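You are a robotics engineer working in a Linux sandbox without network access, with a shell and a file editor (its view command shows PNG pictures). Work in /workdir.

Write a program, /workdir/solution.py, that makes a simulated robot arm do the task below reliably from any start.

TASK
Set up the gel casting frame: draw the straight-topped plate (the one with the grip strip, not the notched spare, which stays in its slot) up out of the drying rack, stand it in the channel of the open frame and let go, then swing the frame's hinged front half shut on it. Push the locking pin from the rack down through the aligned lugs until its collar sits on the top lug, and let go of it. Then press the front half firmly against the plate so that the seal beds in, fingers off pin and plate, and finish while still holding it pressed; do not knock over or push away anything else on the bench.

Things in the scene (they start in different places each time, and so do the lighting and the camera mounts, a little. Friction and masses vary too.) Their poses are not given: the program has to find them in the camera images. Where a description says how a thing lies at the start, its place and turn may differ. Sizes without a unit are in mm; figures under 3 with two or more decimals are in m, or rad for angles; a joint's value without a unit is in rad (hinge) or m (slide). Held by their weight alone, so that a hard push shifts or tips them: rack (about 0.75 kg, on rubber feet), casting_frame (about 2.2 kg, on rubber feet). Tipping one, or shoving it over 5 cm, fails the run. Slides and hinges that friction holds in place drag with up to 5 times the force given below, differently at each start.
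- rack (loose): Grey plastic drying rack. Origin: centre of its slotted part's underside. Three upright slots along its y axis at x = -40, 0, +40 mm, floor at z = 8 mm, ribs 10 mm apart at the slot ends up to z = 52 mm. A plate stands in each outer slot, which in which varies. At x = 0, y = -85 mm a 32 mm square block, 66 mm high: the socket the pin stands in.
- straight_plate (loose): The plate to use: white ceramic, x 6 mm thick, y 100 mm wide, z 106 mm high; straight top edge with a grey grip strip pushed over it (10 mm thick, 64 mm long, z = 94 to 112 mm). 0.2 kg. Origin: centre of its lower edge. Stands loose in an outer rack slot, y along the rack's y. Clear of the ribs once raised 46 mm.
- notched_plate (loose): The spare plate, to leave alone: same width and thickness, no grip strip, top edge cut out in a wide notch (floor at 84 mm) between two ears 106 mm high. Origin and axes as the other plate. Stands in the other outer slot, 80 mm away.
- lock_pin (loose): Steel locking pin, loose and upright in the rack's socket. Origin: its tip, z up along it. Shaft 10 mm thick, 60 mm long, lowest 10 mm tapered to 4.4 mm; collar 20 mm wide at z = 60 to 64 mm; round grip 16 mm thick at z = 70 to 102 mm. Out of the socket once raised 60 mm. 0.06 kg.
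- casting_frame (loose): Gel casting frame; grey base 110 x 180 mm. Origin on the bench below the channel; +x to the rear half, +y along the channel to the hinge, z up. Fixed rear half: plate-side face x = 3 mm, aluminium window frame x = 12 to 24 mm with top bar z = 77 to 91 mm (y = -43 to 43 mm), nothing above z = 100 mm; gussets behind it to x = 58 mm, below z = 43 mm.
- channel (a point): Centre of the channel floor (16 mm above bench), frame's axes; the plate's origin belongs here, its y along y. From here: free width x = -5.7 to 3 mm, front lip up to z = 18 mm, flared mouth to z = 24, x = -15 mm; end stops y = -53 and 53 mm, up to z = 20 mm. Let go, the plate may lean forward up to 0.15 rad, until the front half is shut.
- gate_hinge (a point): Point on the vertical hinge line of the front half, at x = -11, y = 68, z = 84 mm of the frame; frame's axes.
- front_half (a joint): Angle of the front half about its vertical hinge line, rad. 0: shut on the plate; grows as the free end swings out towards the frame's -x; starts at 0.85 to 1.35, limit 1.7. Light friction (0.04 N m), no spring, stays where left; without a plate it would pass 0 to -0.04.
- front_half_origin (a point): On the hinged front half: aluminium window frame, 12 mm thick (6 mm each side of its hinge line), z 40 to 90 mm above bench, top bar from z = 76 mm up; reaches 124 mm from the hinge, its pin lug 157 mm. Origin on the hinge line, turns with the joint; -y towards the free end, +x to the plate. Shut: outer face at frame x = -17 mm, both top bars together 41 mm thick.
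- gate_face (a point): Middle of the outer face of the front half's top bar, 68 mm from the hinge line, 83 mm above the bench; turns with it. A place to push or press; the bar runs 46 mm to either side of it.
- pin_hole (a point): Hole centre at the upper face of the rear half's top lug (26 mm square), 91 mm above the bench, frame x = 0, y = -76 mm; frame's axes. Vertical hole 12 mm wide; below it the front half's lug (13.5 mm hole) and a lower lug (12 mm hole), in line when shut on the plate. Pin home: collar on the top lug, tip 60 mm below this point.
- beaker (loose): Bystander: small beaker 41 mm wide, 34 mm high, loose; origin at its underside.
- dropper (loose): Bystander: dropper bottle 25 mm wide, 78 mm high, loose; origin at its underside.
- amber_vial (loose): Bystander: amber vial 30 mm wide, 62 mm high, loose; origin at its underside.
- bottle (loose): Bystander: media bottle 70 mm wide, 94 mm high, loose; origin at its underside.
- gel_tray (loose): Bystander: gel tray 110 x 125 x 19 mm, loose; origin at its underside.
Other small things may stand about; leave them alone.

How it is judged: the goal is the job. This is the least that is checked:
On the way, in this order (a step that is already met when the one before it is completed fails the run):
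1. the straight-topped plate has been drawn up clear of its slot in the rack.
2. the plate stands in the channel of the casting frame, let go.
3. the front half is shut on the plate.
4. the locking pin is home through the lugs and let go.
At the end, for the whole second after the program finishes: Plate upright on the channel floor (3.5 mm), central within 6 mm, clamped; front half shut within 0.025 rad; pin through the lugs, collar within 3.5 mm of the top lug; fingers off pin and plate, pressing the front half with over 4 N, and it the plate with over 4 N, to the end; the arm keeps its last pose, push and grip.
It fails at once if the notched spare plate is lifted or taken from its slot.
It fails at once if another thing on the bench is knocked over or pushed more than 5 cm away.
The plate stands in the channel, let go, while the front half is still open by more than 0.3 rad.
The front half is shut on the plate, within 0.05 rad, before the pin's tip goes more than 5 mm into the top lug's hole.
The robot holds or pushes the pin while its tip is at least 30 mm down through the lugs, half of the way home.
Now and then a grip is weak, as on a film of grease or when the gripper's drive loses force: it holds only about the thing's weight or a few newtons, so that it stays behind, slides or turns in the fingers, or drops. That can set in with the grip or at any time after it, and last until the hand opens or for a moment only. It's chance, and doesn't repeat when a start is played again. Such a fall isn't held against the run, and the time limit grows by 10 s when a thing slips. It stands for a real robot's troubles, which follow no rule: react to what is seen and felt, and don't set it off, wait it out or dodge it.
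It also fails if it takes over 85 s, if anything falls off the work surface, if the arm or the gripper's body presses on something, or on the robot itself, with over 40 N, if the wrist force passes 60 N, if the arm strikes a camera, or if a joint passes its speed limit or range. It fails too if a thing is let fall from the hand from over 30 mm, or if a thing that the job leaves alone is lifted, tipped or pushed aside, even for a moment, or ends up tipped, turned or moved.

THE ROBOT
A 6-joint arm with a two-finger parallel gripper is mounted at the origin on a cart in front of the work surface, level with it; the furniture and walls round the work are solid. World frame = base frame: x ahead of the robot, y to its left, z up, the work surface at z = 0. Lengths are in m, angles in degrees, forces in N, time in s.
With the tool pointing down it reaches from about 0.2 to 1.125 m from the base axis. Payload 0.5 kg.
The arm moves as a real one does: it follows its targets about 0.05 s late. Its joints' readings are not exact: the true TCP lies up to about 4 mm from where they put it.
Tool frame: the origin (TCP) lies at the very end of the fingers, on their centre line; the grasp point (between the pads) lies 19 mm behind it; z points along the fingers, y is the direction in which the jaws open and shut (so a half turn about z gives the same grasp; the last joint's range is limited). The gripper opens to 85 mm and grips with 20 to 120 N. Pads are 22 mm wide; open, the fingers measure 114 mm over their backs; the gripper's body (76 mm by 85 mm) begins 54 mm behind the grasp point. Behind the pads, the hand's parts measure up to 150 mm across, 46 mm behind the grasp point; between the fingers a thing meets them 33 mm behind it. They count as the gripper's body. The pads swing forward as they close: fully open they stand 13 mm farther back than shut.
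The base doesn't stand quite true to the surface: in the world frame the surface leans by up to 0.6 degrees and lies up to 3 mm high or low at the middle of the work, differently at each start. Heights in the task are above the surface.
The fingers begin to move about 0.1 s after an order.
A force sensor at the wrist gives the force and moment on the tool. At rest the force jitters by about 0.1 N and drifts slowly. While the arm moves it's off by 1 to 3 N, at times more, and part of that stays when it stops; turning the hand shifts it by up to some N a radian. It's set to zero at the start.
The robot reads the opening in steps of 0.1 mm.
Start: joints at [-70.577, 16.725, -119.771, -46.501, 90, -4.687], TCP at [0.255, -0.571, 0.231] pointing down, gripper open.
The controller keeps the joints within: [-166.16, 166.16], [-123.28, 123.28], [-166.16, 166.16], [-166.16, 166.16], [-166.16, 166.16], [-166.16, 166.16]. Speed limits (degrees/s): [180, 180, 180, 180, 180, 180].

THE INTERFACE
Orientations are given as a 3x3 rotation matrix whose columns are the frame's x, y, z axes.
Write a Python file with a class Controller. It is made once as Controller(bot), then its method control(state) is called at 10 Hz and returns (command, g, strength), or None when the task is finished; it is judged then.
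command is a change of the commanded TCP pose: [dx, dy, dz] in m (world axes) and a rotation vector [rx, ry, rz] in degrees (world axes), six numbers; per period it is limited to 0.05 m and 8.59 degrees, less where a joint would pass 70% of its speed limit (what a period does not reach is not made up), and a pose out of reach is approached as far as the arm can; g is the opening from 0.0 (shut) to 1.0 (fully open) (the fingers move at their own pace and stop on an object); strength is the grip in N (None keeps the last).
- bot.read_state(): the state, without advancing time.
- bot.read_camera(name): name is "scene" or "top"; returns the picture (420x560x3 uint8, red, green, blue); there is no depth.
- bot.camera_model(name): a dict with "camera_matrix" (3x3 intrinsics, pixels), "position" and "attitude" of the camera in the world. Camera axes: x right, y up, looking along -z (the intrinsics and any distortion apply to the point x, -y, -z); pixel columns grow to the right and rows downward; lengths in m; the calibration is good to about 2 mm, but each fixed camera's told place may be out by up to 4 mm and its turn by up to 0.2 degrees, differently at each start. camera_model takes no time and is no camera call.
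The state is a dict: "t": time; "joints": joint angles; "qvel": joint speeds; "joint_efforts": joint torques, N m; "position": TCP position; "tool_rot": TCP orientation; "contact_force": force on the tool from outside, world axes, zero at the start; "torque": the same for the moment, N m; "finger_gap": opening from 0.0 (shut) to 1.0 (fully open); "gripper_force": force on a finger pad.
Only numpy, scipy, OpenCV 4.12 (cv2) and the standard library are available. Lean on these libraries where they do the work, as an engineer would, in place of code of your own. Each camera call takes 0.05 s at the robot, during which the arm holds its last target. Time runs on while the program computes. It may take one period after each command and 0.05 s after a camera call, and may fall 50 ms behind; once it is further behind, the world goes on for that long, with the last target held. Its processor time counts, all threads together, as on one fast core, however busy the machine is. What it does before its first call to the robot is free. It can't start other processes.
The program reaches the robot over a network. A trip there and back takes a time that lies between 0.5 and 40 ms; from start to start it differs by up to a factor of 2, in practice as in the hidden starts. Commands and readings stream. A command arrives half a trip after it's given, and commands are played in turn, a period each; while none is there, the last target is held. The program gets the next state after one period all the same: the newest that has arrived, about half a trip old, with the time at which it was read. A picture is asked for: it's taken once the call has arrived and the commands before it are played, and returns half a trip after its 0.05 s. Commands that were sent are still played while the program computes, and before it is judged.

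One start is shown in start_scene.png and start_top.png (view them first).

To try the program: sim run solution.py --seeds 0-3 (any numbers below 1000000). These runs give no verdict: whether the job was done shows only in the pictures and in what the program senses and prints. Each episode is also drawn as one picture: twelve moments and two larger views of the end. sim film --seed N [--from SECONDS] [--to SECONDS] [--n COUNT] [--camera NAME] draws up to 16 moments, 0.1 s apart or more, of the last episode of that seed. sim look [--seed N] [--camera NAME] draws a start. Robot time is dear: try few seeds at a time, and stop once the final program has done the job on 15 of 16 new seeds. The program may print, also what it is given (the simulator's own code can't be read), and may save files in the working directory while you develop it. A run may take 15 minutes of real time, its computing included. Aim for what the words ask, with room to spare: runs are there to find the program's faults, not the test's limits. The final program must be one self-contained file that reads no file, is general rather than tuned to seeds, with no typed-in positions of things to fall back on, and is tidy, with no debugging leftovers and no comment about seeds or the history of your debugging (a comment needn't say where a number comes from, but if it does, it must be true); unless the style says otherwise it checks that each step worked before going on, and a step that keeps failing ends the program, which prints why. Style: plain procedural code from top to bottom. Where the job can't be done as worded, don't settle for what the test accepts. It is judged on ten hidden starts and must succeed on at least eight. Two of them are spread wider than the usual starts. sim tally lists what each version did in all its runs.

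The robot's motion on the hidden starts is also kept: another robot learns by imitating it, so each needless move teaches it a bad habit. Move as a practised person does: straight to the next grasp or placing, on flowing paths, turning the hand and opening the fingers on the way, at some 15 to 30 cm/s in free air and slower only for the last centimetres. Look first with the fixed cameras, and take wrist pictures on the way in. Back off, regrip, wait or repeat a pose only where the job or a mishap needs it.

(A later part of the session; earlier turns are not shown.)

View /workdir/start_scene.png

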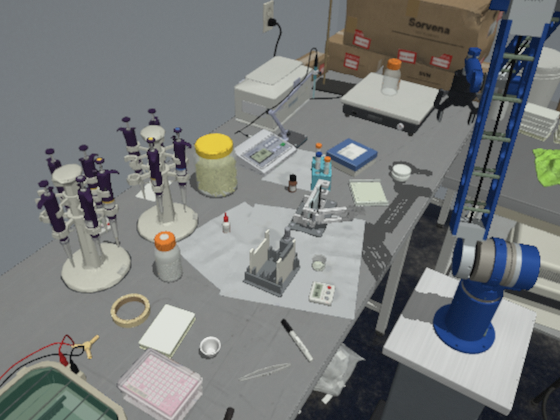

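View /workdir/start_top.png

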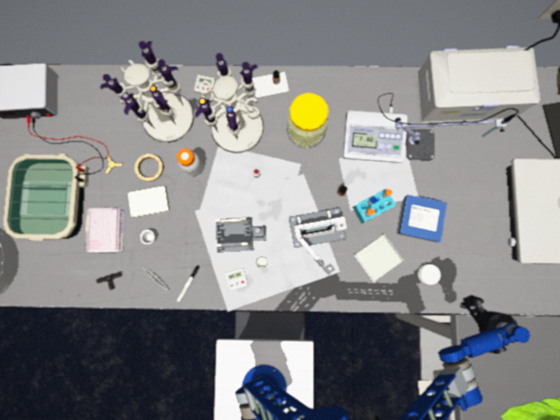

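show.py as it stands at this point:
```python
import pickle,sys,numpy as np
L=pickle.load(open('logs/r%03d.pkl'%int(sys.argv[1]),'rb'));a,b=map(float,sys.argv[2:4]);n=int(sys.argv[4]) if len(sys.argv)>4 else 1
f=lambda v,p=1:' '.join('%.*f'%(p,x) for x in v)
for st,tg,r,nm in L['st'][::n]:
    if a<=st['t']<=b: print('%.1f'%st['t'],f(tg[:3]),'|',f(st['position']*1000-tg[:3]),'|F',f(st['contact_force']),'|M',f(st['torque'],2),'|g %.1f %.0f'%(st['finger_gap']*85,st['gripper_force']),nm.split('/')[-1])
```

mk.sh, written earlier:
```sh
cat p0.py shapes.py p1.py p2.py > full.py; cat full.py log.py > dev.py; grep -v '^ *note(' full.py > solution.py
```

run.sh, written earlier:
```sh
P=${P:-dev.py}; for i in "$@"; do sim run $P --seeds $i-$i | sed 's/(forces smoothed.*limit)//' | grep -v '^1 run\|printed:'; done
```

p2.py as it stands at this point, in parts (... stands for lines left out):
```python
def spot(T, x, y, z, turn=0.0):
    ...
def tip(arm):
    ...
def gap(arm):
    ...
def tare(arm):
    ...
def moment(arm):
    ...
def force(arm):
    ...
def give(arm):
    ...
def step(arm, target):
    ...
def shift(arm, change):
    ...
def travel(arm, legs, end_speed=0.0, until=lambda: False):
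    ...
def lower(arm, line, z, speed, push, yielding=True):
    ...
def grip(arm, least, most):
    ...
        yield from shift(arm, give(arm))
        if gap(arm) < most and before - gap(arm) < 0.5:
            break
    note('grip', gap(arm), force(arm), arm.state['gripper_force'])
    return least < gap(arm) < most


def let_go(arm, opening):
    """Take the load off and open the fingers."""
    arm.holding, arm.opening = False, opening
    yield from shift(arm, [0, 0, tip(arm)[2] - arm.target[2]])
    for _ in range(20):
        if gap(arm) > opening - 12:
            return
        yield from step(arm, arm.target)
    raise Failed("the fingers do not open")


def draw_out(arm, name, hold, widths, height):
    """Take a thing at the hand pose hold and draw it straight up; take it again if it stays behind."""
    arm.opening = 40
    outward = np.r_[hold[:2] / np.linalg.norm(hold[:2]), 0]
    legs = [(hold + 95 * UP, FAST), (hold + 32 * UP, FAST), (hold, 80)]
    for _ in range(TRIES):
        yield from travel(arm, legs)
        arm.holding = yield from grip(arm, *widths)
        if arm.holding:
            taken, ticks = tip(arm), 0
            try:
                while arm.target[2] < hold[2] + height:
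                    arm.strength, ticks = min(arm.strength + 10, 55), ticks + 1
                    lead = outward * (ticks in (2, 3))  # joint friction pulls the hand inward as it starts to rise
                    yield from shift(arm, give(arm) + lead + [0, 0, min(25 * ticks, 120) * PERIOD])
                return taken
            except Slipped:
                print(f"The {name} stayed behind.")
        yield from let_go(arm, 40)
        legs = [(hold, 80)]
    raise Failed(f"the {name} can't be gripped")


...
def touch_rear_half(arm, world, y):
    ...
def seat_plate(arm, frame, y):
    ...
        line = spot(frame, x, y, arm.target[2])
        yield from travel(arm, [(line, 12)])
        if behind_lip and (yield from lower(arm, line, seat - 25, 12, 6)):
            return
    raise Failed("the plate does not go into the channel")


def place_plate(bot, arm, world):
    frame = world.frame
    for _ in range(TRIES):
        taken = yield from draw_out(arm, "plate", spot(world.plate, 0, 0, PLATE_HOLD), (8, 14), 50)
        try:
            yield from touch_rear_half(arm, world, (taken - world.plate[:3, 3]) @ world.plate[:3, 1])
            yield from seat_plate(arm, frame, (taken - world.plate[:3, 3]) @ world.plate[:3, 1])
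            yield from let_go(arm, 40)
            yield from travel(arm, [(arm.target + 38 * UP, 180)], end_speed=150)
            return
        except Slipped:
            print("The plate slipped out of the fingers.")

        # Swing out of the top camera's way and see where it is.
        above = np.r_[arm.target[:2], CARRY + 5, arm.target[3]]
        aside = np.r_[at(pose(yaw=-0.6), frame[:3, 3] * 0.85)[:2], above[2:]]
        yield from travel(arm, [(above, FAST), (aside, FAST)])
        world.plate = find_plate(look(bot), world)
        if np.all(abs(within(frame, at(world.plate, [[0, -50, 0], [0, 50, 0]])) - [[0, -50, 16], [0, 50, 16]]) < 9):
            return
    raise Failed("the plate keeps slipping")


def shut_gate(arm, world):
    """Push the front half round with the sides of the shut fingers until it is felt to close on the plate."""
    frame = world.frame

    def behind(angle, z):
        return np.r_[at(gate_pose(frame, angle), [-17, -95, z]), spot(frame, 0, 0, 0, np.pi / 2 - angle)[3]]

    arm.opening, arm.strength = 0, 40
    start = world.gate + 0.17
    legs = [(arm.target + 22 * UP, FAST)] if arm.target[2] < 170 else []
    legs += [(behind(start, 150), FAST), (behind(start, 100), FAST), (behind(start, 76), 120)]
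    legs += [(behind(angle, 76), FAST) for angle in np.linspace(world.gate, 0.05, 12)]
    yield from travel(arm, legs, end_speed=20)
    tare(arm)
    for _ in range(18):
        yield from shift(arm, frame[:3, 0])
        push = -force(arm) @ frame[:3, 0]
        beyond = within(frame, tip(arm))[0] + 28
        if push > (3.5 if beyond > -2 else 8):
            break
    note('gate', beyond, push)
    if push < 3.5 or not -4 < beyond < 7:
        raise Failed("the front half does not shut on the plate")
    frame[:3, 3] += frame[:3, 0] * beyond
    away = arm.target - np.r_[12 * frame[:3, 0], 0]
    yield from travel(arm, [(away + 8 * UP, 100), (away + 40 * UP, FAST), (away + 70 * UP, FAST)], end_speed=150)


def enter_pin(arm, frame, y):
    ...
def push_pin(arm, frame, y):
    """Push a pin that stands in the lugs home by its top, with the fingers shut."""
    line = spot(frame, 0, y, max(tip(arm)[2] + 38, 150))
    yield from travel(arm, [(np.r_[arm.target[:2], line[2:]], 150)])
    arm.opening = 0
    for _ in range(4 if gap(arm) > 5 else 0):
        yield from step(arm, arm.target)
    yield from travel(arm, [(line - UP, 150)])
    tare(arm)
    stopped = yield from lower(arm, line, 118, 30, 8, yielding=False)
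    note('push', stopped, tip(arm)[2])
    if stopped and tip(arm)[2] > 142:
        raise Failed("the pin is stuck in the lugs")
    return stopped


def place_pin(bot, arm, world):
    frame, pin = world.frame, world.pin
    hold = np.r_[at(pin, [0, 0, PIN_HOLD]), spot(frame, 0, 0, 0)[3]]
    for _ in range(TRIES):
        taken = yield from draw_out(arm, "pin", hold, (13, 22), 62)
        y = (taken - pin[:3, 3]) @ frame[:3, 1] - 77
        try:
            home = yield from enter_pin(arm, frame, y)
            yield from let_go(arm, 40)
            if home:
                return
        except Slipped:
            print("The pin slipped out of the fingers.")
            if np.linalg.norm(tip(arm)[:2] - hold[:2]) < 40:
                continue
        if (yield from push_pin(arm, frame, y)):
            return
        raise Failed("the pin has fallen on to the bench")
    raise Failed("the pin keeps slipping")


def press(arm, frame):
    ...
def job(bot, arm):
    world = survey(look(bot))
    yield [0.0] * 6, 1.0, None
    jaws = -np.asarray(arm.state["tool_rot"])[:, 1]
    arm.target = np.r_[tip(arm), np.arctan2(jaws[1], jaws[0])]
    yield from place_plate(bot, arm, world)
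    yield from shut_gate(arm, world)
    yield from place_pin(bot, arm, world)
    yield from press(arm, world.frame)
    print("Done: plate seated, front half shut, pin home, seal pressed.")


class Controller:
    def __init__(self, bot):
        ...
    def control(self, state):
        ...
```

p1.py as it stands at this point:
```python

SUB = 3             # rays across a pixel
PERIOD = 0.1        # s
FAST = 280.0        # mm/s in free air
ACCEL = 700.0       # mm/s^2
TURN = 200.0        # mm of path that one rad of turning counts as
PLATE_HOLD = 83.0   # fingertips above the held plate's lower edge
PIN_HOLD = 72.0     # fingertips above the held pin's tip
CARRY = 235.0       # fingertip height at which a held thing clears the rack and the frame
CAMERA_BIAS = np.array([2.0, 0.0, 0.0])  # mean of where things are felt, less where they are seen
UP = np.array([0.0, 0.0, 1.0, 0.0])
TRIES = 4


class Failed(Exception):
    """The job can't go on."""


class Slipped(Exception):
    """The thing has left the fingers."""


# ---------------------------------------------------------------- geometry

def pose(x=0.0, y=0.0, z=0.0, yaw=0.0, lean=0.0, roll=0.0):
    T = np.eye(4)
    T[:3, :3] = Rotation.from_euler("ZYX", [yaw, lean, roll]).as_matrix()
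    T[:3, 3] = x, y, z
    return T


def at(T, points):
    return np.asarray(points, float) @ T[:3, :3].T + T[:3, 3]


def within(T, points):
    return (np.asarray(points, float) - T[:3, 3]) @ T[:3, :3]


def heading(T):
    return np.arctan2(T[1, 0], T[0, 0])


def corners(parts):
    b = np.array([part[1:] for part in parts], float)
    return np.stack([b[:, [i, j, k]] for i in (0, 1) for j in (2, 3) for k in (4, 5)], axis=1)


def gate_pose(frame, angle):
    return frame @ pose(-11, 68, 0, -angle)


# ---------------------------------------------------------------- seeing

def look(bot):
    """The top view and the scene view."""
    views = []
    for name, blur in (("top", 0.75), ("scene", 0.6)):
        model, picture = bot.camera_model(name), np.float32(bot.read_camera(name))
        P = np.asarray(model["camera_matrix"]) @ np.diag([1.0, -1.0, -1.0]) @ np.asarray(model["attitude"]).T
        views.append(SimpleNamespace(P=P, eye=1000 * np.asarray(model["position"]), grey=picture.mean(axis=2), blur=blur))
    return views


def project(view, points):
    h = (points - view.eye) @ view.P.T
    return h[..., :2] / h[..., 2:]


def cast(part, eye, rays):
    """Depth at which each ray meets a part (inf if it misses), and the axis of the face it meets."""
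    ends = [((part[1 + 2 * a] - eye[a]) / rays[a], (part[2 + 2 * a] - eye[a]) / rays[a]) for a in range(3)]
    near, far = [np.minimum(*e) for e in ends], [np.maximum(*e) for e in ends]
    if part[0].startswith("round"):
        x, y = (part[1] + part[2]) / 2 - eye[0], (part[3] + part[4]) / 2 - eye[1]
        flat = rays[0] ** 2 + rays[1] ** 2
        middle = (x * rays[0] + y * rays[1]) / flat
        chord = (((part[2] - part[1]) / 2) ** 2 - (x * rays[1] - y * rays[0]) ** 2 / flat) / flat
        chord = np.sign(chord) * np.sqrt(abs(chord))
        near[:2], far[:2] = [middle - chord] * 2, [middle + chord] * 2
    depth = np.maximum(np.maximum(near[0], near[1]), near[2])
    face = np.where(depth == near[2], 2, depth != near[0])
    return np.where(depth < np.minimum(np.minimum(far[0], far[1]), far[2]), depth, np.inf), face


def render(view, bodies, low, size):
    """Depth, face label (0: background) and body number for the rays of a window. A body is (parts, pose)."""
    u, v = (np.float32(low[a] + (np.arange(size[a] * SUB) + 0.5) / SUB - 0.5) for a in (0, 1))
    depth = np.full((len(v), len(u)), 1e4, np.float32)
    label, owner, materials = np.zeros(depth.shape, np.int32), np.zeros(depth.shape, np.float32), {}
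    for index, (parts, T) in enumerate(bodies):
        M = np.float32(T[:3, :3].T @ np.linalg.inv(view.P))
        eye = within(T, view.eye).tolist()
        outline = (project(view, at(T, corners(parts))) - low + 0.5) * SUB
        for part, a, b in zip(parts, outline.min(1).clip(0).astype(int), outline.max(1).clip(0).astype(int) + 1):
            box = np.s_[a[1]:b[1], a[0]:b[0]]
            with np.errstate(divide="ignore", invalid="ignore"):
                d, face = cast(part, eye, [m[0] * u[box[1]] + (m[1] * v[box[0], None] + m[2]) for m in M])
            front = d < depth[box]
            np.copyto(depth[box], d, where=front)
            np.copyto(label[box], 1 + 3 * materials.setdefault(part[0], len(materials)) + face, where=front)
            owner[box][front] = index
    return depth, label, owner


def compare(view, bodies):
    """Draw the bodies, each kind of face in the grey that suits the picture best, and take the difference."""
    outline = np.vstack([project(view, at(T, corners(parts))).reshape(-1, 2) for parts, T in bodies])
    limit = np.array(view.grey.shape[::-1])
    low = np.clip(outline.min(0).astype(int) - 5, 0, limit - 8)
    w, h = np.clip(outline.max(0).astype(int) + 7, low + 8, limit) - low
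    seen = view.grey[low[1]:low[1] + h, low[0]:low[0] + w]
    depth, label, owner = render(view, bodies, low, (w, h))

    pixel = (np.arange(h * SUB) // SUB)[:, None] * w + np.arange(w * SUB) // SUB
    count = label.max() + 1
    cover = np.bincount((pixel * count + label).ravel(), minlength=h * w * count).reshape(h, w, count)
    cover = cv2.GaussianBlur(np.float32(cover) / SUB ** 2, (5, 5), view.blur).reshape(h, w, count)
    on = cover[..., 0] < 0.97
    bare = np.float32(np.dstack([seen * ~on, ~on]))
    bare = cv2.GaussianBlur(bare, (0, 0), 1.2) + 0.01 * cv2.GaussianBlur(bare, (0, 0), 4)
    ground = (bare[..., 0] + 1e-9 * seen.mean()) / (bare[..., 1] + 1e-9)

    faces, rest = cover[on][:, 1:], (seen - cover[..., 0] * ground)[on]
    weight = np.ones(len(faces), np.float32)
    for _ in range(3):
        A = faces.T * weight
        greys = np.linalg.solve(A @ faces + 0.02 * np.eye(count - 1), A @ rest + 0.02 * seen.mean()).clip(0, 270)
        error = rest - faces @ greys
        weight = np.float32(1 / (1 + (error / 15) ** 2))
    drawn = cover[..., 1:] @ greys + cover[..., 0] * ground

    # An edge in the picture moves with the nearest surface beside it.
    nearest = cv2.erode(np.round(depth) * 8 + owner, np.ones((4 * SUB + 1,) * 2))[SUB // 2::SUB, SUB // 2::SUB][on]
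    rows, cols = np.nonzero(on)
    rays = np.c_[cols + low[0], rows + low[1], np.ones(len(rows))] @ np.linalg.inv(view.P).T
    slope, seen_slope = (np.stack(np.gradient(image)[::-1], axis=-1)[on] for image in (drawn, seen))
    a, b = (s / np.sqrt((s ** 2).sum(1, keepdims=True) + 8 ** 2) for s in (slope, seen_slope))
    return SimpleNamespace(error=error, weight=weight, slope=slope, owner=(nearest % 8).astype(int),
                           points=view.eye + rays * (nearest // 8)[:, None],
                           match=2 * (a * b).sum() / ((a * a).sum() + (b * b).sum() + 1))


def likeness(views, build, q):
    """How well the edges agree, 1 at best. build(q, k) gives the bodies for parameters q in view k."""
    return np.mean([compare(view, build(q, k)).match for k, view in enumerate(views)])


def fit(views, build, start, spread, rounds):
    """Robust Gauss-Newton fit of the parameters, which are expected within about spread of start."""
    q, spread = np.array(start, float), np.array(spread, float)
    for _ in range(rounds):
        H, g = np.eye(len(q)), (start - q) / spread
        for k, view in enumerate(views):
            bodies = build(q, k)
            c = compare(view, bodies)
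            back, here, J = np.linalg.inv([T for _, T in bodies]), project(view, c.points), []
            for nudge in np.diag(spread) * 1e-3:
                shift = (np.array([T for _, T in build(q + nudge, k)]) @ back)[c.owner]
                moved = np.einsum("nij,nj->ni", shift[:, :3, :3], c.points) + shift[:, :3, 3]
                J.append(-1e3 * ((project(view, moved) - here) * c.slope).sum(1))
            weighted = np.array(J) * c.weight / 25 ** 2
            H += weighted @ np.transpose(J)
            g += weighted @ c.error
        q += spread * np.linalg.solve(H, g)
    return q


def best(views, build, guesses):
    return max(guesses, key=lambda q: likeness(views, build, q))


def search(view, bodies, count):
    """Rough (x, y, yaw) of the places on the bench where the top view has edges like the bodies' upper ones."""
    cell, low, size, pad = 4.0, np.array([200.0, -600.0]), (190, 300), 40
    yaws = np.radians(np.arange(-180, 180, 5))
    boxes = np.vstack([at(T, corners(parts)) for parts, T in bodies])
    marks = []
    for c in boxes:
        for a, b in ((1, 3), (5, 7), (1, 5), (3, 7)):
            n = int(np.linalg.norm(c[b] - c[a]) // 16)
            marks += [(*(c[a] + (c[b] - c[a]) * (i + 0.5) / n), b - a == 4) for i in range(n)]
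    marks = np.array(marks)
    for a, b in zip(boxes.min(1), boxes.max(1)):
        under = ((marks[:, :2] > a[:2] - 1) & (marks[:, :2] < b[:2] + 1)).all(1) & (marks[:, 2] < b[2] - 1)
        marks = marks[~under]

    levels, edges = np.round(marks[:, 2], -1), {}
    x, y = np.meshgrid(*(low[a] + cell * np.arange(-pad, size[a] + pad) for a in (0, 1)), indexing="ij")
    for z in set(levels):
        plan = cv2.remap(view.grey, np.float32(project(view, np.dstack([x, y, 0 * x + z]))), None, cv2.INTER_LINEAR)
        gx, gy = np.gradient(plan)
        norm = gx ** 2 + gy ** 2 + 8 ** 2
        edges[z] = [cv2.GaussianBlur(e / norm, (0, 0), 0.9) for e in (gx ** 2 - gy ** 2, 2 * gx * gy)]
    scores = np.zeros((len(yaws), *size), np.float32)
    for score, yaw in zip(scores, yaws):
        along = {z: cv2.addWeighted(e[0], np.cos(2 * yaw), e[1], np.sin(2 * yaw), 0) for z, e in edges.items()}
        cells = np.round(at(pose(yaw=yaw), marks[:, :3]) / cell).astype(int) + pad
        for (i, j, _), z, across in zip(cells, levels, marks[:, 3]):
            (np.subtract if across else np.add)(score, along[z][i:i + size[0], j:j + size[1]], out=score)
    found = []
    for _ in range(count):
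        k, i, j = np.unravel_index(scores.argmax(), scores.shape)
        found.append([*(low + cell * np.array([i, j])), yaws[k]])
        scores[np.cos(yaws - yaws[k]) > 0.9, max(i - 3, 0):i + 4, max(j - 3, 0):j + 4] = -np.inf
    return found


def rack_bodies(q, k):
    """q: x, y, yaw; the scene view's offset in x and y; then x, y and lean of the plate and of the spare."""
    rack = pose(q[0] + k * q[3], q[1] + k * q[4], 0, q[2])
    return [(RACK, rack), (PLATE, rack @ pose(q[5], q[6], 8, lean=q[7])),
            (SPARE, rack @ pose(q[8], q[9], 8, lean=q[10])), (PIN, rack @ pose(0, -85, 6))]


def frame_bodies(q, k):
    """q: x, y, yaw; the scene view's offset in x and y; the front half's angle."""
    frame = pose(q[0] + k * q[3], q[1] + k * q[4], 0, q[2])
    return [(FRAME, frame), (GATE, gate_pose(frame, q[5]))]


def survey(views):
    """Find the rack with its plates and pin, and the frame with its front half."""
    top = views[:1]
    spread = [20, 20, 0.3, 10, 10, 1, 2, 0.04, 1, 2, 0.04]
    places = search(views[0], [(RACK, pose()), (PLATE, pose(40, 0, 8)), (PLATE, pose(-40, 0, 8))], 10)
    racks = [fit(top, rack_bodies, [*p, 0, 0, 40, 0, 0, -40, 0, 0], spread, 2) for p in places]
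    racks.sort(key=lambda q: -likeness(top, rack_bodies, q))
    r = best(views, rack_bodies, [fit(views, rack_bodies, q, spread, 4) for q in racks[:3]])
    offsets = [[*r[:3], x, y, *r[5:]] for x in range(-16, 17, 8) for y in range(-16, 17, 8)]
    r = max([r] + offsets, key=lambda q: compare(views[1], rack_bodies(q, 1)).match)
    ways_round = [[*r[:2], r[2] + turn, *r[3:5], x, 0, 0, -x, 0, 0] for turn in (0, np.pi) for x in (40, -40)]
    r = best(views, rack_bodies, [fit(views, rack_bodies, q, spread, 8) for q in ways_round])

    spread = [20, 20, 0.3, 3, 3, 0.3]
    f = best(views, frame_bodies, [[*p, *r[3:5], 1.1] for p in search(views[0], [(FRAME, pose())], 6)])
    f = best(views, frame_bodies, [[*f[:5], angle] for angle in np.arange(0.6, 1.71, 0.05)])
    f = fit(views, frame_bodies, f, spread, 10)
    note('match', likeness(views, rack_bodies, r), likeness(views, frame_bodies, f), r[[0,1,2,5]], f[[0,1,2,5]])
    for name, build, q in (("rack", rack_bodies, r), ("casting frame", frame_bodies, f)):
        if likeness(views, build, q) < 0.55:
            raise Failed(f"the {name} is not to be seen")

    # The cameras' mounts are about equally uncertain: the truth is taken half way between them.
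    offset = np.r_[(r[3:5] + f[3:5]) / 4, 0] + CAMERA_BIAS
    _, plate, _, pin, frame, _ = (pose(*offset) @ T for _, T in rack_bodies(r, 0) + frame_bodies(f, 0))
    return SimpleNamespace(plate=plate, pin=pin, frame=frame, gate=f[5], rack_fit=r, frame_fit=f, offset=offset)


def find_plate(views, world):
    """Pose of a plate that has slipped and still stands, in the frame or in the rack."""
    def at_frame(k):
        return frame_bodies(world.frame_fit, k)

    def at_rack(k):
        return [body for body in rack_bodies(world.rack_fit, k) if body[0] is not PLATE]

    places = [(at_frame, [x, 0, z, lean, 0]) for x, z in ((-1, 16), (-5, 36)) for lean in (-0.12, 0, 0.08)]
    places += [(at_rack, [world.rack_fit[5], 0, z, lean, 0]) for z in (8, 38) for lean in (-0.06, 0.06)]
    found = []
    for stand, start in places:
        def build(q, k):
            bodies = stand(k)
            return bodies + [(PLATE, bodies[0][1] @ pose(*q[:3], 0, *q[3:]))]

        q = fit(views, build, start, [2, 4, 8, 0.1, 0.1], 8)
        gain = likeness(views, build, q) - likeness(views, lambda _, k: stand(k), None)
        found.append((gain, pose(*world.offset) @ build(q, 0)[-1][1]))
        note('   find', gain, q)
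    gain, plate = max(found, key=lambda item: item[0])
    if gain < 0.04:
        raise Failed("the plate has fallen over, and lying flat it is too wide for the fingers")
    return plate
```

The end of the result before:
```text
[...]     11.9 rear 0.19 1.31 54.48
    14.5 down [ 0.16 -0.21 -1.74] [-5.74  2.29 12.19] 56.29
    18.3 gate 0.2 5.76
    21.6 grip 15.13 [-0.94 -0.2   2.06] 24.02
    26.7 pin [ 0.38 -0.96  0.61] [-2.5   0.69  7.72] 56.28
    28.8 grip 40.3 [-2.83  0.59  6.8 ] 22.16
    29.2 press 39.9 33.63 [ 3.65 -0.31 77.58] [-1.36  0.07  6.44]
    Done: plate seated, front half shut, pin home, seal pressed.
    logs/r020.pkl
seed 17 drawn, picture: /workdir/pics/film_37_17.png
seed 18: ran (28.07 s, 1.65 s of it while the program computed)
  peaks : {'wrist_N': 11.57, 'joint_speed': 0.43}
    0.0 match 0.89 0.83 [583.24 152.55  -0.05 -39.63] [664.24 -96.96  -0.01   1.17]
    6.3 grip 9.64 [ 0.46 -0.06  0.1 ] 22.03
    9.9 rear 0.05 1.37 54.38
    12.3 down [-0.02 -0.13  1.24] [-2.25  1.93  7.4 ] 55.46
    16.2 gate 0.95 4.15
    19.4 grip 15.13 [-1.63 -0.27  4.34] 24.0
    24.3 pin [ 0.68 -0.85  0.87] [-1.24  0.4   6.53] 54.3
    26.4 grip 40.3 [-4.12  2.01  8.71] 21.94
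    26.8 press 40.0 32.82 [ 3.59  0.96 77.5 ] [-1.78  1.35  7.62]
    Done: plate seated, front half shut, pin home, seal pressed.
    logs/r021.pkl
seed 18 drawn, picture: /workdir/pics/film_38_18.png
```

```bash
cd /workdir; python3 - <<'E'
s=open('p2.py').read()
s=s.replace('''        if (yield from push_pin(arm, frame, y)):
''','''        over_lugs = np.linalg.norm(within(frame, tip(arm))[:2] - [0, y]) < 20
        if over_lugs and (yield from push_pin(arm, frame, y)):
''')
s=s.replace('''    line = spot(frame, 0, y, max(tip(arm)[2] + 38, 150))
''','''    line = spot(frame, 0, y, max(tip(arm)[2] + (38 if gap(arm) > 5 else 2), 150))
''')
open('p2.py','w').write(s)
E
sh mk.sh
t(){ echo "=== $2"; echo "$2" > inject.txt; sh run.sh $1 | grep -v match; rm inject.txt; }
t 18 "touch_rear_half 22 3 30"; t 9 "seat_plate 6 3 30"; t 10 "touch_rear_half 1 3 30"; t 18 "enter_pin 30 3 35"
```

```text
=== touch_rear_half 22 3 30
seed 18: ran (44.29 s, 2.54 s of it while the program computed)
  peaks : {'wrist_N': 14.35, 'joint_speed': 0.43}
    6.2 grip 9.64 [ 0.4  -0.09  0.27] 22.04
    9.0 INJECT 0.17
    9.1 INJECT 0.17
    9.2 INJECT 0.17
    The plate slipped out of the fingers.
    11.8    find 0.03 [-0.86  0.57 17.19 -0.1   0.  ]
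    11.8    find 0.05 [ 0.58 -3.95 14.6  -0.01  0.04]
    11.8    find 0.04 [-0.78 -6.94 18.22  0.07  0.  ]
    11.8    find 0.04 [-2.79  0.55 30.13 -0.1  -0.02]
    11.8    find 0.05 [-2.82  0.73 30.86  0.    0.07]
    11.8    find 0.02 [-4.11 -2.39 42.26  0.06 -0.02]
    11.8    find -0.07 [-39.38   5.37   4.76  -0.11   0.07]
    11.8    find -0.1 [-36.93   6.38   3.77   0.01   0.08]
    11.8    find -0.08 [-38.68  -1.4   38.53  -0.12  -0.02]
    11.8    find -0.11 [-36.04   3.    34.17   0.02   0.04]
    15.8 grip 9.75 [ 2.56 -0.23 -1.23] 21.1
    17.9 rear -5.63 1.33 54.87
    18.1 down [ 0.61 -0.99 66.82] [-1.29 -0.36  9.12] 55.18
    19.2 lip False 57.51 [ -6.13  -0.46 174.21] [ 0.01 -0.02  0.36]
    20.5 down [ 1.08 -1.35 65.9 ] [-2.37 -0.32 10.83] 55.46
    21.6 lip False 57.97 [ -5.85  -4.55 173.28] [-0.04 -0.07  0.38]
    23.9 down [ 1.53 -1.31 32.61] [ 0.23 -0.03  6.96] 54.92
    25.1 lip False -11.38 [ -6.12  -6.65 139.68] [ 0.01 -0.03  0.11]
    26.3 down [ 0.95 -1.13 32.3 ] [ 1.16 -0.01 10.02] 55.45
    26.8 lip True -29.52 [ -2.33  -7.47 134.66] [ 4.3  -0.52  2.91]
    32.4 gate 6.63 3.95
    35.6 grip 15.23 [0.29 0.02 1.96] 23.74
    40.5 pin [ 0.22 -0.78  1.36] [-6.22 -0.11 10.95] 54.53
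    42.6 grip 40.3 [-2.56  0.72  4.89] 22.17
    43.0 press 40.0 33.47 [ 3.65 -0.23 77.53] [-1.42  0.43  5.51]
    Done: plate seated, front half shut, pin home, seal pressed.
    logs/r022.pkl
seed 18 drawn, picture: /workdir/pics/film_39_18.png
=== seat_plate 6 3 30
seed 9: ran (15.52 s, 2.58 s of it while the program computed)
  peaks : {'wrist_N': 8.14, 'joint_speed': 0.24}
    6.0 grip 9.54 [0.06 0.08 0.78] 24.75
    9.8 rear -0.23 1.04 54.21
    10.4 INJECT 0.14
    10.6 INJECT 0.14
    10.7 INJECT 0.14
    The plate slipped out of the fingers.
    13.1    find 0.01 [-0.41  2.27 15.25 -0.13  0.02]
    13.1    find 0.01 [-0.23 -1.12 15.45 -0.   -0.01]
    13.1    find -0.01 [ 0.05  0.92 15.17  0.06 -0.02]
    13.1    find 0.01 [-2.99  3.48 37.9  -0.15  0.01]
    13.1    find -0.02 [-9.57  6.02 33.63  0.05  0.04]
    13.1    find -0.03 [-3.51  1.75 38.5   0.06 -0.02]
    13.1    find -0.07 [43.6   5.01  6.36 -0.12  0.04]
    13.1    find -0.06 [46.59  3.34  2.69 -0.04  0.02]
    13.1    find -0.06 [42.87  2.27 30.58 -0.09  0.04]
    13.1    find -0.06 [44.35  2.43 31.29 -0.03  0.03]
    Stopped: the plate has fallen over, and lying flat it is too wide for the fingers.
    logs/r023.pkl
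seed 9 drawn, picture: /workdir/pics/film_40_9.png
=== touch_rear_half 1 3 30
seed 10: ran (14.33 s, 2.7 s of it while the program computed)
  peaks : {'wrist_N': 4.3, 'joint_speed': 0.25}
    6.2 grip 9.64 [0.04 0.09 1.11] 25.27
    The plate stayed behind.
    8.4 grip 9.64 [0.05 0.02 0.67] 24.56
    9.1 INJECT 0.14
    9.2 INJECT 0.16
    9.3 INJECT 0.18
    The plate slipped out of the fingers.
    11.8    find -0.03 [-1.46 -0.35 16.64 -0.11 -0.02]
    11.8    find -0.04 [ 0.1   0.94 18.56 -0.02 -0.02]
    11.8    find -0.05 [-1.38  0.95 19.8   0.08 -0.02]
    11.8    find -0.03 [-4.39  1.85 38.51 -0.14  0.02]
    11.8    find -0.04 [-3.16 -4.46 34.66 -0.02 -0.05]
    11.8    find -0.06 [-2.4  -1.33 33.09  0.05 -0.03]
    11.8    find -0.04 [-36.7    1.71   3.68  -0.04  -0.03]
    11.8    find -0.01 [-36.85   1.68   7.53   0.04  -0.05]
    11.8    find -0.02 [-34.11   1.61  36.83  -0.09   0.  ]
    11.8    find -0.02 [-35.24   3.39  38.55   0.    -0.01]
    Stopped: the plate has fallen over, and lying flat it is too wide for the fingers.
    logs/r024.pkl
seed 10 drawn, picture: /workdir/pics/film_41_10.png
=== enter_pin 30 3 35
seed 18: ran (29.3 s, 1.48 s of it while the program computed)
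  peaks : {'wrist_N': 22.18, 'joint_speed': 0.43}
    6.1 grip 9.64 [ 0.38 -0.04  0.09] 22.11
    9.7 rear 0.03 1.45 54.38
    12.1 down [-0.05 -0.14  1.25] [-2.38  1.97  8.  ] 55.48
    16.0 gate 0.96 4.2
    19.2 grip 15.13 [-1.51 -0.3   3.75] 24.01
    22.9 INJECT 0.16
    23.0 INJECT 0.15
    23.1 INJECT 0.15
    23.5 pin [ 1.97 -1.35 28.31] [-5.8   0.98 20.27] 53.86
    25.9 push True 137.56
    27.6 grip 40.3 [-3.22  1.94  7.43] 21.9
    28.0 press 40.0 33.14 [ 3.59  0.69 77.52] [-1.54  1.5   6.97]
    Done: plate seated, front half shut, pin home, seal pressed.
    logs/r025.pkl
seed 18 drawn, picture: /workdir/pics/film_42_18.png
```

```bash
cd /workdir; python3 show.py 20 5.8 7; python3 show.py 24 6.1 7.2; cat > t5.py <<'E'
import pickle,sys
from dev import *
rows=[]
for r in sys.argv[1:]:
    d=pickle.load(open('logs/r%03d.pkl'%int(r[1:]),'rb'))
    B=lambda j:SimpleNamespace(camera_model=lambda n:d['m'][n],read_camera=lambda n:[p[2] for p in d['pics'] if p[1]==n][j])
    V=look(B(0));w=survey(V);T=[]
    for k,n in enumerate(('top','scene')):
        u=project(V[k],at(w.frame if r[0]=='f' else w.plate,[0,0,55]))
        for j in(0,1): T.append(cv2.resize(cv2.getRectSubPix(B(j).read_camera(n),(84,84),tuple(u.round())),None,fx=5,fy=5,interpolation=cv2.INTER_CUBIC))
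    rows.append(np.hstack(T))
cv2.imwrite('pics/z1.png',np.vstack(rows)[:,:,::-1])
E
python3 t5.py f22 f23 r24
```

View /workdir/pics/z1.png

```text
5.8 482.1 166.6 91.0 | -0.2 -0.3 0.5 |F 0.2 -0.0 0.8 |M -0.00 0.03 -0.01 |g 9.6 24 shift
5.9 482.1 166.6 93.5 | -0.2 -0.3 -2.0 |F 0.3 0.1 1.0 |M -0.02 0.04 -0.02 |g 9.6 24 shift
6.0 483.1 167.0 98.5 | -1.1 -0.7 -7.0 |F 1.9 0.2 -0.6 |M 0.04 -0.26 0.03 |g 9.6 20 shift
6.1 484.3 167.3 106.0 | -3.9 -1.4 -13.4 |F 3.1 0.4 -1.0 |M 0.08 -0.59 0.11 |g 9.9 13 shift
6.2 484.5 167.4 116.0 | -3.9 -1.4 -17.4 |F 2.6 -0.1 -0.8 |M 0.06 -0.44 0.08 |g 9.9 9 shift
6.3 484.5 167.4 128.0 | -2.7 -1.1 -19.7 |F 1.3 -0.5 -1.3 |M 0.03 -0.18 0.05 |g 9.8 6 shift
6.4 484.5 167.4 140.0 | -2.3 -1.0 -19.9 |F 0.7 -0.6 -1.2 |M 0.01 -0.00 0.01 |g 9.4 12 shift
6.5 484.5 167.4 132.6 | -2.2 -1.0 0.0 |F 0.3 -0.4 -0.2 |M 0.01 0.00 -0.00 |g 0.5 0 shift
6.6 484.5 167.4 132.6 | -0.7 -0.6 7.1 |F 0.7 0.4 -0.7 |M 0.01 0.01 -0.01 |g 0.0 0 let_go
6.7 484.5 167.4 132.6 | 1.1 -0.2 5.3 |F 0.5 -0.5 -0.3 |M -0.01 -0.01 0.00 |g 12.0 0 let_go
6.8 484.5 167.4 132.6 | 1.1 -0.2 4.6 |F 0.1 0.0 0.1 |M -0.00 0.02 -0.00 |g 26.9 0 let_go
6.9 484.3 167.3 129.6 | 1.3 -0.1 6.7 |F 0.6 0.0 0.0 |M 0.01 0.02 -0.01 |g 39.7 0 travel
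6.1 499.5 179.7 91.0 | -0.2 -0.3 0.5 |F 0.3 0.8 0.8 |M 0.00 -0.01 -0.02 |g 9.6 25 shift
6.2 499.5 179.7 93.5 | -0.2 -0.3 -2.0 |F 0.2 0.8 1.1 |M 0.01 -0.01 -0.03 |g 9.6 25 shift
6.3 500.5 180.0 98.5 | -1.1 -0.7 -7.0 |F 0.8 0.6 -0.2 |M 0.00 -0.08 -0.04 |g 9.7 19 shift
6.4 501.6 180.4 106.0 | -3.8 -1.4 -13.6 |F 2.4 0.5 -2.0 |M 0.00 -0.47 0.05 |g 9.8 13 shift
6.5 501.8 180.4 116.0 | -4.0 -1.4 -17.8 |F 2.1 0.4 -1.6 |M -0.02 -0.42 0.06 |g 9.8 10 shift
6.6 501.8 180.4 128.0 | -2.7 -1.1 -19.9 |F 0.4 1.0 -0.9 |M -0.02 -0.10 0.02 |g 9.8 6 shift
6.7 501.8 180.4 140.0 | -2.3 -1.0 -20.0 |F 0.5 0.5 -0.8 |M -0.01 -0.01 -0.02 |g 9.4 12 shift
6.8 501.8 180.4 132.9 | -1.8 -0.8 0.0 |F 0.2 0.5 0.2 |M -0.01 -0.01 -0.03 |g 0.5 0 shift
6.9 501.8 180.4 132.9 | -0.3 -0.5 7.2 |F 0.9 0.8 -0.7 |M 0.01 -0.02 -0.02 |g 0.0 0 let_go
7.0 501.8 180.4 132.9 | 1.3 -0.1 5.8 |F 0.5 0.4 -0.3 |M -0.02 -0.02 -0.02 |g 12.0 0 let_go
7.1 501.8 180.4 132.9 | 1.4 -0.0 5.1 |F 0.1 0.4 0.0 |M -0.01 0.01 -0.02 |g 26.9 0 let_go
0.0 match 0.89 0.83 [583.24 152.55  -0.05 -39.63] [664.24 -96.96  -0.01   1.17]
0.0 match 0.83 0.79 [585.85  98.81   0.37  39.24] [ 496.33 -162.7     0.16    1.24]
0.0 match 0.87 0.83 [536.3  180.98  -0.01 -39.45] [532.6  -92.46   0.12   1.27]
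```

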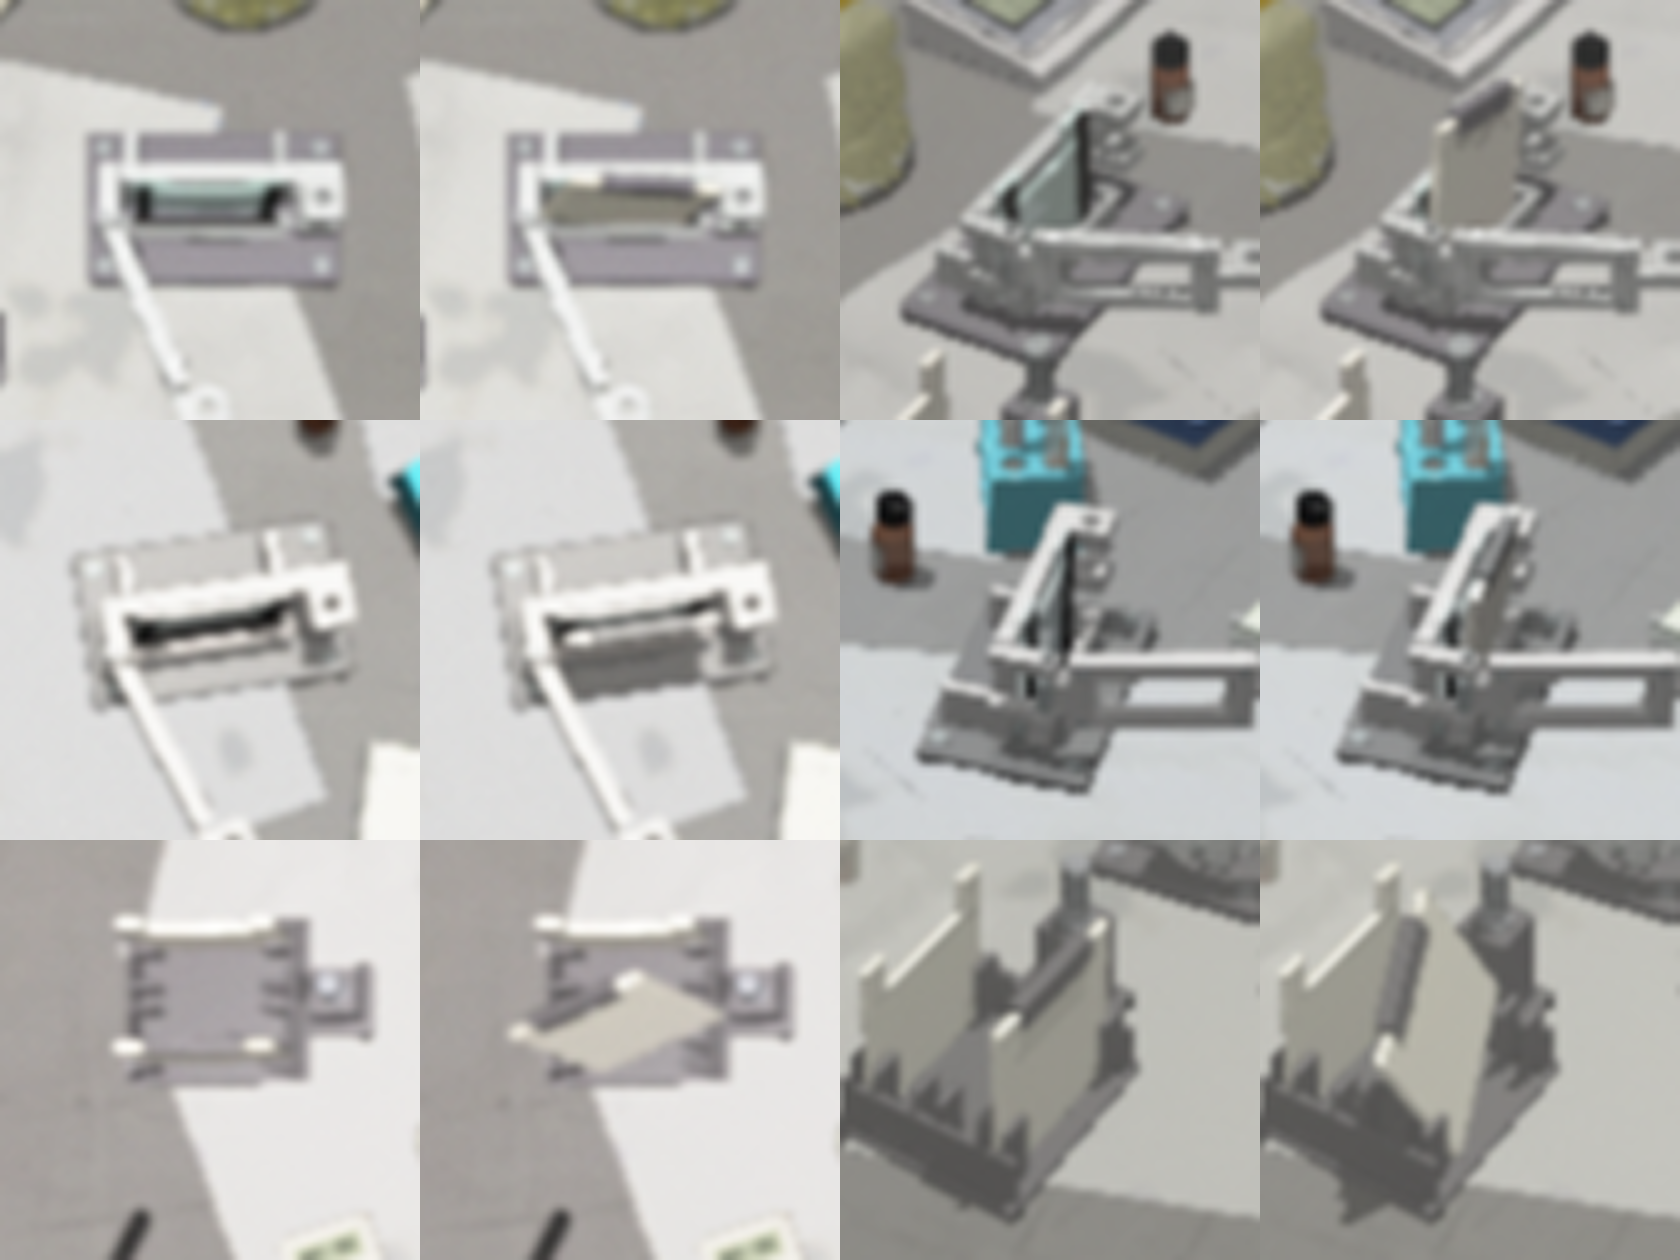

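```bash
cd /workdir; python3 - <<'E'
def rep(s,a,b):
    assert s.count(a)==1,a
    return s.replace(a,b)
s=open('p1.py').read()
s=rep(s,"match=2 * (a * b).sum() / ((a * a).sum() + (b * b).sum() + 1))","shared=2 * (a * b).sum(1), edges=(a * a + b * b).sum(1))")
s=rep(s,'''def likeness(views, build, q):
    """How well the edges agree, 1 at best. build(q, k) gives the bodies for parameters q in view k."""
    return np.mean([compare(view, build(q, k)).match for k, view in enumerate(views)])
''','''def match(view, bodies, only=None):
    """How well drawn and seen edges agree, 1 at best: those of all bodies, or of body number only."""
    c = compare(view, bodies)
    pixels = slice(None) if only is None else c.owner == only
    return c.shared[pixels].sum() / (c.edges[pixels].sum() + 1)


def likeness(views, build, q, only=None):
    """The match in all views. build(q, k) gives the bodies for parameters q in view k."""
    return np.mean([match(view, build(q, k), only) for k, view in enumerate(views)])
''')
s=rep(s,"compare(views[1], rack_bodies(q, 1)).match","match(views[1], rack_bodies(q, 1))")
s=rep(s,"offset=offset)","offset=offset,\n                           first_views=views)")
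s=s[:s.index("def find_plate")]+'''def find_plate(views, world):
    """Pose of a plate that has slipped and still stands, in the frame or in the rack."""
    def change(k):
        frame = frame_bodies(world.frame_fit, k)[0][1]
        seals = at(frame, [[3, y, z] for y in (-43, 43) for z in range(50, 96, 5)])
        u, v = np.round(project(views[k], seals)).astype(int).T
        return np.percentile(views[k].grey[v, u] - world.first_views[k].grey[v, u], 75)

    in_frame = change(1) > 25  # the plate hides the black seals
    if in_frame:
        starts = [[x, 0, z, lean, roll] for x, z, roll in ((-1, 16, 0), (-1, 26, 0.2), (-1, 26, -0.2), (-6, 38, 0))
                  for lean in (-0.12, 0, 0.08)]
    else:
        starts = [[world.rack_fit[5], 0, 8, lean, 0] for lean in (-0.05, 0, 0.05)]

    def build(q, k):
        stand = frame_bodies(world.frame_fit, k) if in_frame else rack_bodies(world.rack_fit, k)
        return [(PLATE, stand[0][1] @ pose(*q[:3], 0, *q[3:]))] + [body for body in stand if body[0] is not PLATE]

    q = best(views, build, [fit(views, build, start, [2, 3, 3, 0.1, 0.05], 8) for start in starts])
    note('find', in_frame, change(0), change(1), q, likeness(views, build, q, only=0))
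    if likeness(views, build, q, only=0) < 0.7:
        raise Failed("the plate has fallen over and can't be taken by its grip strip")
    return pose(*world.offset) @ build(q, 0)[0][1]
'''
open('p1.py','w').write(s)
s=open('p2.py').read()
s=s.replace("@ world.plate[:3, 1])","@ along)")
s=rep(s,'''(8, 14), 50)
''','''(8, 14), 50)
        along = pose(yaw=arm.target[3] + heading(frame) - spot(frame, 0, 0, 0)[3])[:3, 1]  # turns into the frame's y
''')
s=rep(s,"> 142","> 146")
open('p2.py','w').write(s)
E
sh mk.sh; cat > t6.py <<'E'
import pickle,sys
from dev import *
for r in sys.argv[1:]:
    d=pickle.load(open('logs/r%03d.pkl'%int(r),'rb'))
    B=lambda j:SimpleNamespace(camera_model=lambda n:d['m'][n],read_camera=lambda n:[p[2] for p in d['pics'] if p[1]==n][j])
    w=survey(look(B(0)))
    for j in(0,1):
        try: find_plate(look(B(j)),w)
        except Failed as e: print(e)
E
python3 t6.py 22 23 24
```

```text
0.0 match 0.89 0.83 [583.24 152.55  -0.05 -39.63] [664.24 -96.96  -0.01   1.17]
0.0 find False 0.0 0.0 [-39.55   1.43   6.91  -0.01   0.02] 0.83
0.0 find True 100.67 91.33 [ 0.26  3.36 27.14 -0.01  0.16] 0.8
0.0 match 0.83 0.79 [585.85  98.81   0.37  39.24] [ 496.33 -162.7     0.16    1.24]
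0.0 find False 0.0 0.0 [36.9   0.81  5.55  0.05  0.02] 0.87
0.0 find True 60.67 39.08 [-1.05  2.81 26.09 -0.12 -0.18] 0.62
the plate has fallen over and can't be taken by its grip strip
0.0 match 0.87 0.83 [536.3  180.98  -0.01 -39.45] [532.6  -92.46   0.12   1.27]
0.0 find False 0.0 0.0 [-39.16   0.01   7.63   0.     0.01] 0.89
0.0 find False 0.0 2.42 [-36.76   1.77   6.99   0.04  -0.04] 0.35
the plate has fallen over and can't be taken by its grip strip
```

```bash
cd /workdir; python3 - <<'E'
def rep(s,a,b):
    assert s.count(a)==1,a
    return s.replace(a,b)
s=open('p1.py').read()
s=rep(s,'''    def change(k):
        frame = frame_bodies(world.frame_fit, k)[0][1]
        seals = at(frame, [[3, y, z] for y in (-43, 43) for z in range(50, 96, 5)])
        u, v = np.round(project(views[k], seals)).astype(int).T
        return np.percentile(views[k].grey[v, u] - world.first_views[k].grey[v, u], 75)

    in_frame = change(1) > 25  # the plate hides the black seals
''','''    def seals_brighter(k):
        frame = frame_bodies(world.frame_fit, k)[0][1]
        seals = at(frame, [[3, y, z] for y in (-43, 43) for z in range(50, 96, 5)])
        u, v = np.round(project(views[k], seals)).astype(int).T
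        return np.percentile(views[k].grey[v, u] - world.first_views[k].grey[v, u], 75)

    in_frame = seals_brighter(0) + seals_brighter(1) > 35  # a plate in the frame hides the black seals
''')
s=rep(s,"in_frame, change(0), change(1), q","in_frame, q")
s=rep(s,"< 0.7:","< 0.5:")
s=rep(s,"build(q, 0)[0][1]","build([*q[:3], 0, q[4]], 0)[0][1]")
s=rep(s,'"""Pose of a plate that has slipped and still stands, in the frame or in the rack."""','"""Pose of a dropped plate that still stands in the frame or rack, less its lean, which a grip takes out."""')
open('p1.py','w').write(s)
s=open('p2.py').read()
a=s.index("        if np.all(abs(within");b=s.index('    raise Failed("the plate keeps')
s=s[:a]+"        opening = 58\n"+s[b:]
s=rep(s,'''def place_plate(bot, arm, world):
    frame = world.frame
''','''def place_plate(bot, arm, world):
    frame, opening = world.frame, 40
''')
s=rep(s,"PLATE_HOLD), (8, 14)","PLATE_HOLD), opening, (8, 14)")
s=rep(s,"hold, (13, 22)","hold, 40, (13, 22)")
s=rep(s,"hold, widths, height","hold, opening, widths, height")
s=rep(s,"    arm.opening = 40\n","    arm.opening = opening\n")
s=rep(s,"let_go(arm, 40)\n        legs","let_go(arm, opening)\n        legs")
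s=rep(s,'''    legs = [(arm.target + 22 * UP, FAST)] if arm.target[2] < 170 else []
    legs += [(behind(start, 150), FAST), (behind(start, 100), FAST), (behind(start, 76), 120)]
''','''    legs = [(arm.target + 22 * UP, FAST), (behind(start, 150), FAST), (behind(start, 100), FAST), (behind(start, 76), 120)]
''')
s=s.replace("place_pin(bot, arm","place_pin(arm")
open('p2.py','w').write(s)
E
sh mk.sh
t(){ echo "=== $2"; echo "$2" > inject.txt; sh run.sh $1 | grep -v 'match\|drawn'; rm inject.txt; }
t 18 "touch_rear_half 22 3 30"; t 9 "seat_plate 6 3 30";  t 14 "enter_pin 27 3 35"; t 13 "place_pin 42 2 30"
```

```text
=== touch_rear_half 22 3 30
seed 18: ran (36.75 s, 2.8 s of it while the program computed)
  peaks : {'wrist_N': 12.07, 'joint_speed': 0.43}
    6.2 grip 9.64 [ 0.38 -0.09  0.31] 22.11
    9.0 INJECT 0.17
    9.1 INJECT 0.17
    9.2 INJECT 0.17
    The plate slipped out of the fingers.
    11.8 find True [ 0.29  3.26 26.81 -0.01  0.15] 0.8
    16.1 grip 9.54 [-1.04 -0.29  1.27] 26.6
    18.9 rear 0.46 2.28 54.22
    20.9 down [ 0.24 -0.6   9.64] [-4.28  1.7  10.81] 55.69
    24.8 gate 0.62 5.26
    28.0 grip 15.13 [-2.05 -0.3   4.44] 24.11
    32.9 pin [ 0.72 -0.84  0.91] [-1.38  0.46  6.37] 54.46
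    35.0 grip 40.3 [-4.36  2.04  9.18] 21.76
    35.4 press 40.0 32.79 [ 3.54  0.85 77.49] [-1.78  1.39  8.26]
    Done: plate seated, front half shut, pin home, seal pressed.
    logs/r026.pkl
=== seat_plate 6 3 30
seed 9: ran (38.25 s, 2.8 s of it while the program computed)
  peaks : {'wrist_N': 21.86, 'joint_speed': 0.43}
    6.0 grip 9.54 [0.07 0.02 0.91] 24.75
    9.7 rear -0.23 1.02 54.21
    10.4 INJECT 0.14
    10.5 INJECT 0.14
    10.6 INJECT 0.14
    11.0 down [-0.06 -0.29 31.12] [0.15 1.91 7.85] 2.72
    The plate slipped out of the fingers.
    13.0 find True [-2.67  3.56 15.33  0.03  0.02] 0.85
    17.1 grip 9.64 [0.19 0.11 0.93] 24.82
    20.0 rear -0.39 3.57 54.46
    22.5 down [ 0.25 -0.36 -0.8 ] [-6.37  6.07 19.84] 57.28
    26.3 gate 0.06 4.53
    29.6 grip 15.13 [ 1.15  0.13 -0.12] 24.26
    34.4 pin [ 0.13 -0.39  1.59] [-0.88  0.64  6.9 ] 54.71
    36.5 grip 40.3 [-1.67  0.49  4.62] 21.96
    36.9 press 39.9 33.77 [ 3.74  0.73 77.27] [-0.44 -0.22  4.13]
    Done: plate seated, front half shut, pin home, seal pressed.
    logs/r027.pkl
=== enter_pin 27 3 35
seed 14: ran (28.04 s, 1.52 s of it while the program computed)
  peaks : {'wrist_N': 16.98, 'joint_speed': 0.42}
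    6.2 grip 9.54 [ 0.08 -0.04  1.28] 24.25
    10.0 rear 0.27 1.16 54.24
    12.1 down [-0.34 -0.49  6.12] [-1.41  1.6   6.74] 60.75
    16.0 gate 0.24 3.98
    19.4 grip 15.13 [-0.38 -0.22  2.59] 24.05
    22.8 INJECT 0.17
    22.9 INJECT 0.17
    23.0 INJECT 0.17
    The pin slipped out of the fingers.
    24.6 push True 135.39
    26.3 grip 40.3 [-2.65  0.52  6.24] 21.79
    26.7 press 39.9 33.52 [ 3.67  0.16 77.67] [-1.17 -0.15  4.68]
    Done: plate seated, front half shut, pin home, seal pressed.
    logs/r028.pkl
=== place_pin 42 2 30
seed 13: ran (23.05 s, 1.43 s of it while the program computed)
  peaks : {'wrist_N': 12.25, 'joint_speed': 0.45}
    6.2 grip 9.54 [-0.2   0.05  1.42] 25.05
    10.0 rear 0.64 1.86 54.2
    12.5 down [ 0.12  0.29 -0.63] [-5.83  0.63 13.93] 56.19
    16.4 gate 0.25 4.98
    19.8 grip 15.13 [-0.52 -0.06  0.77] 23.92
    21.1 INJECT 0.23
    21.2 INJECT 0.24
    The pin slipped out of the fingers.
    Stopped: the pin has fallen on to the bench.
    logs/r029.pkl
```

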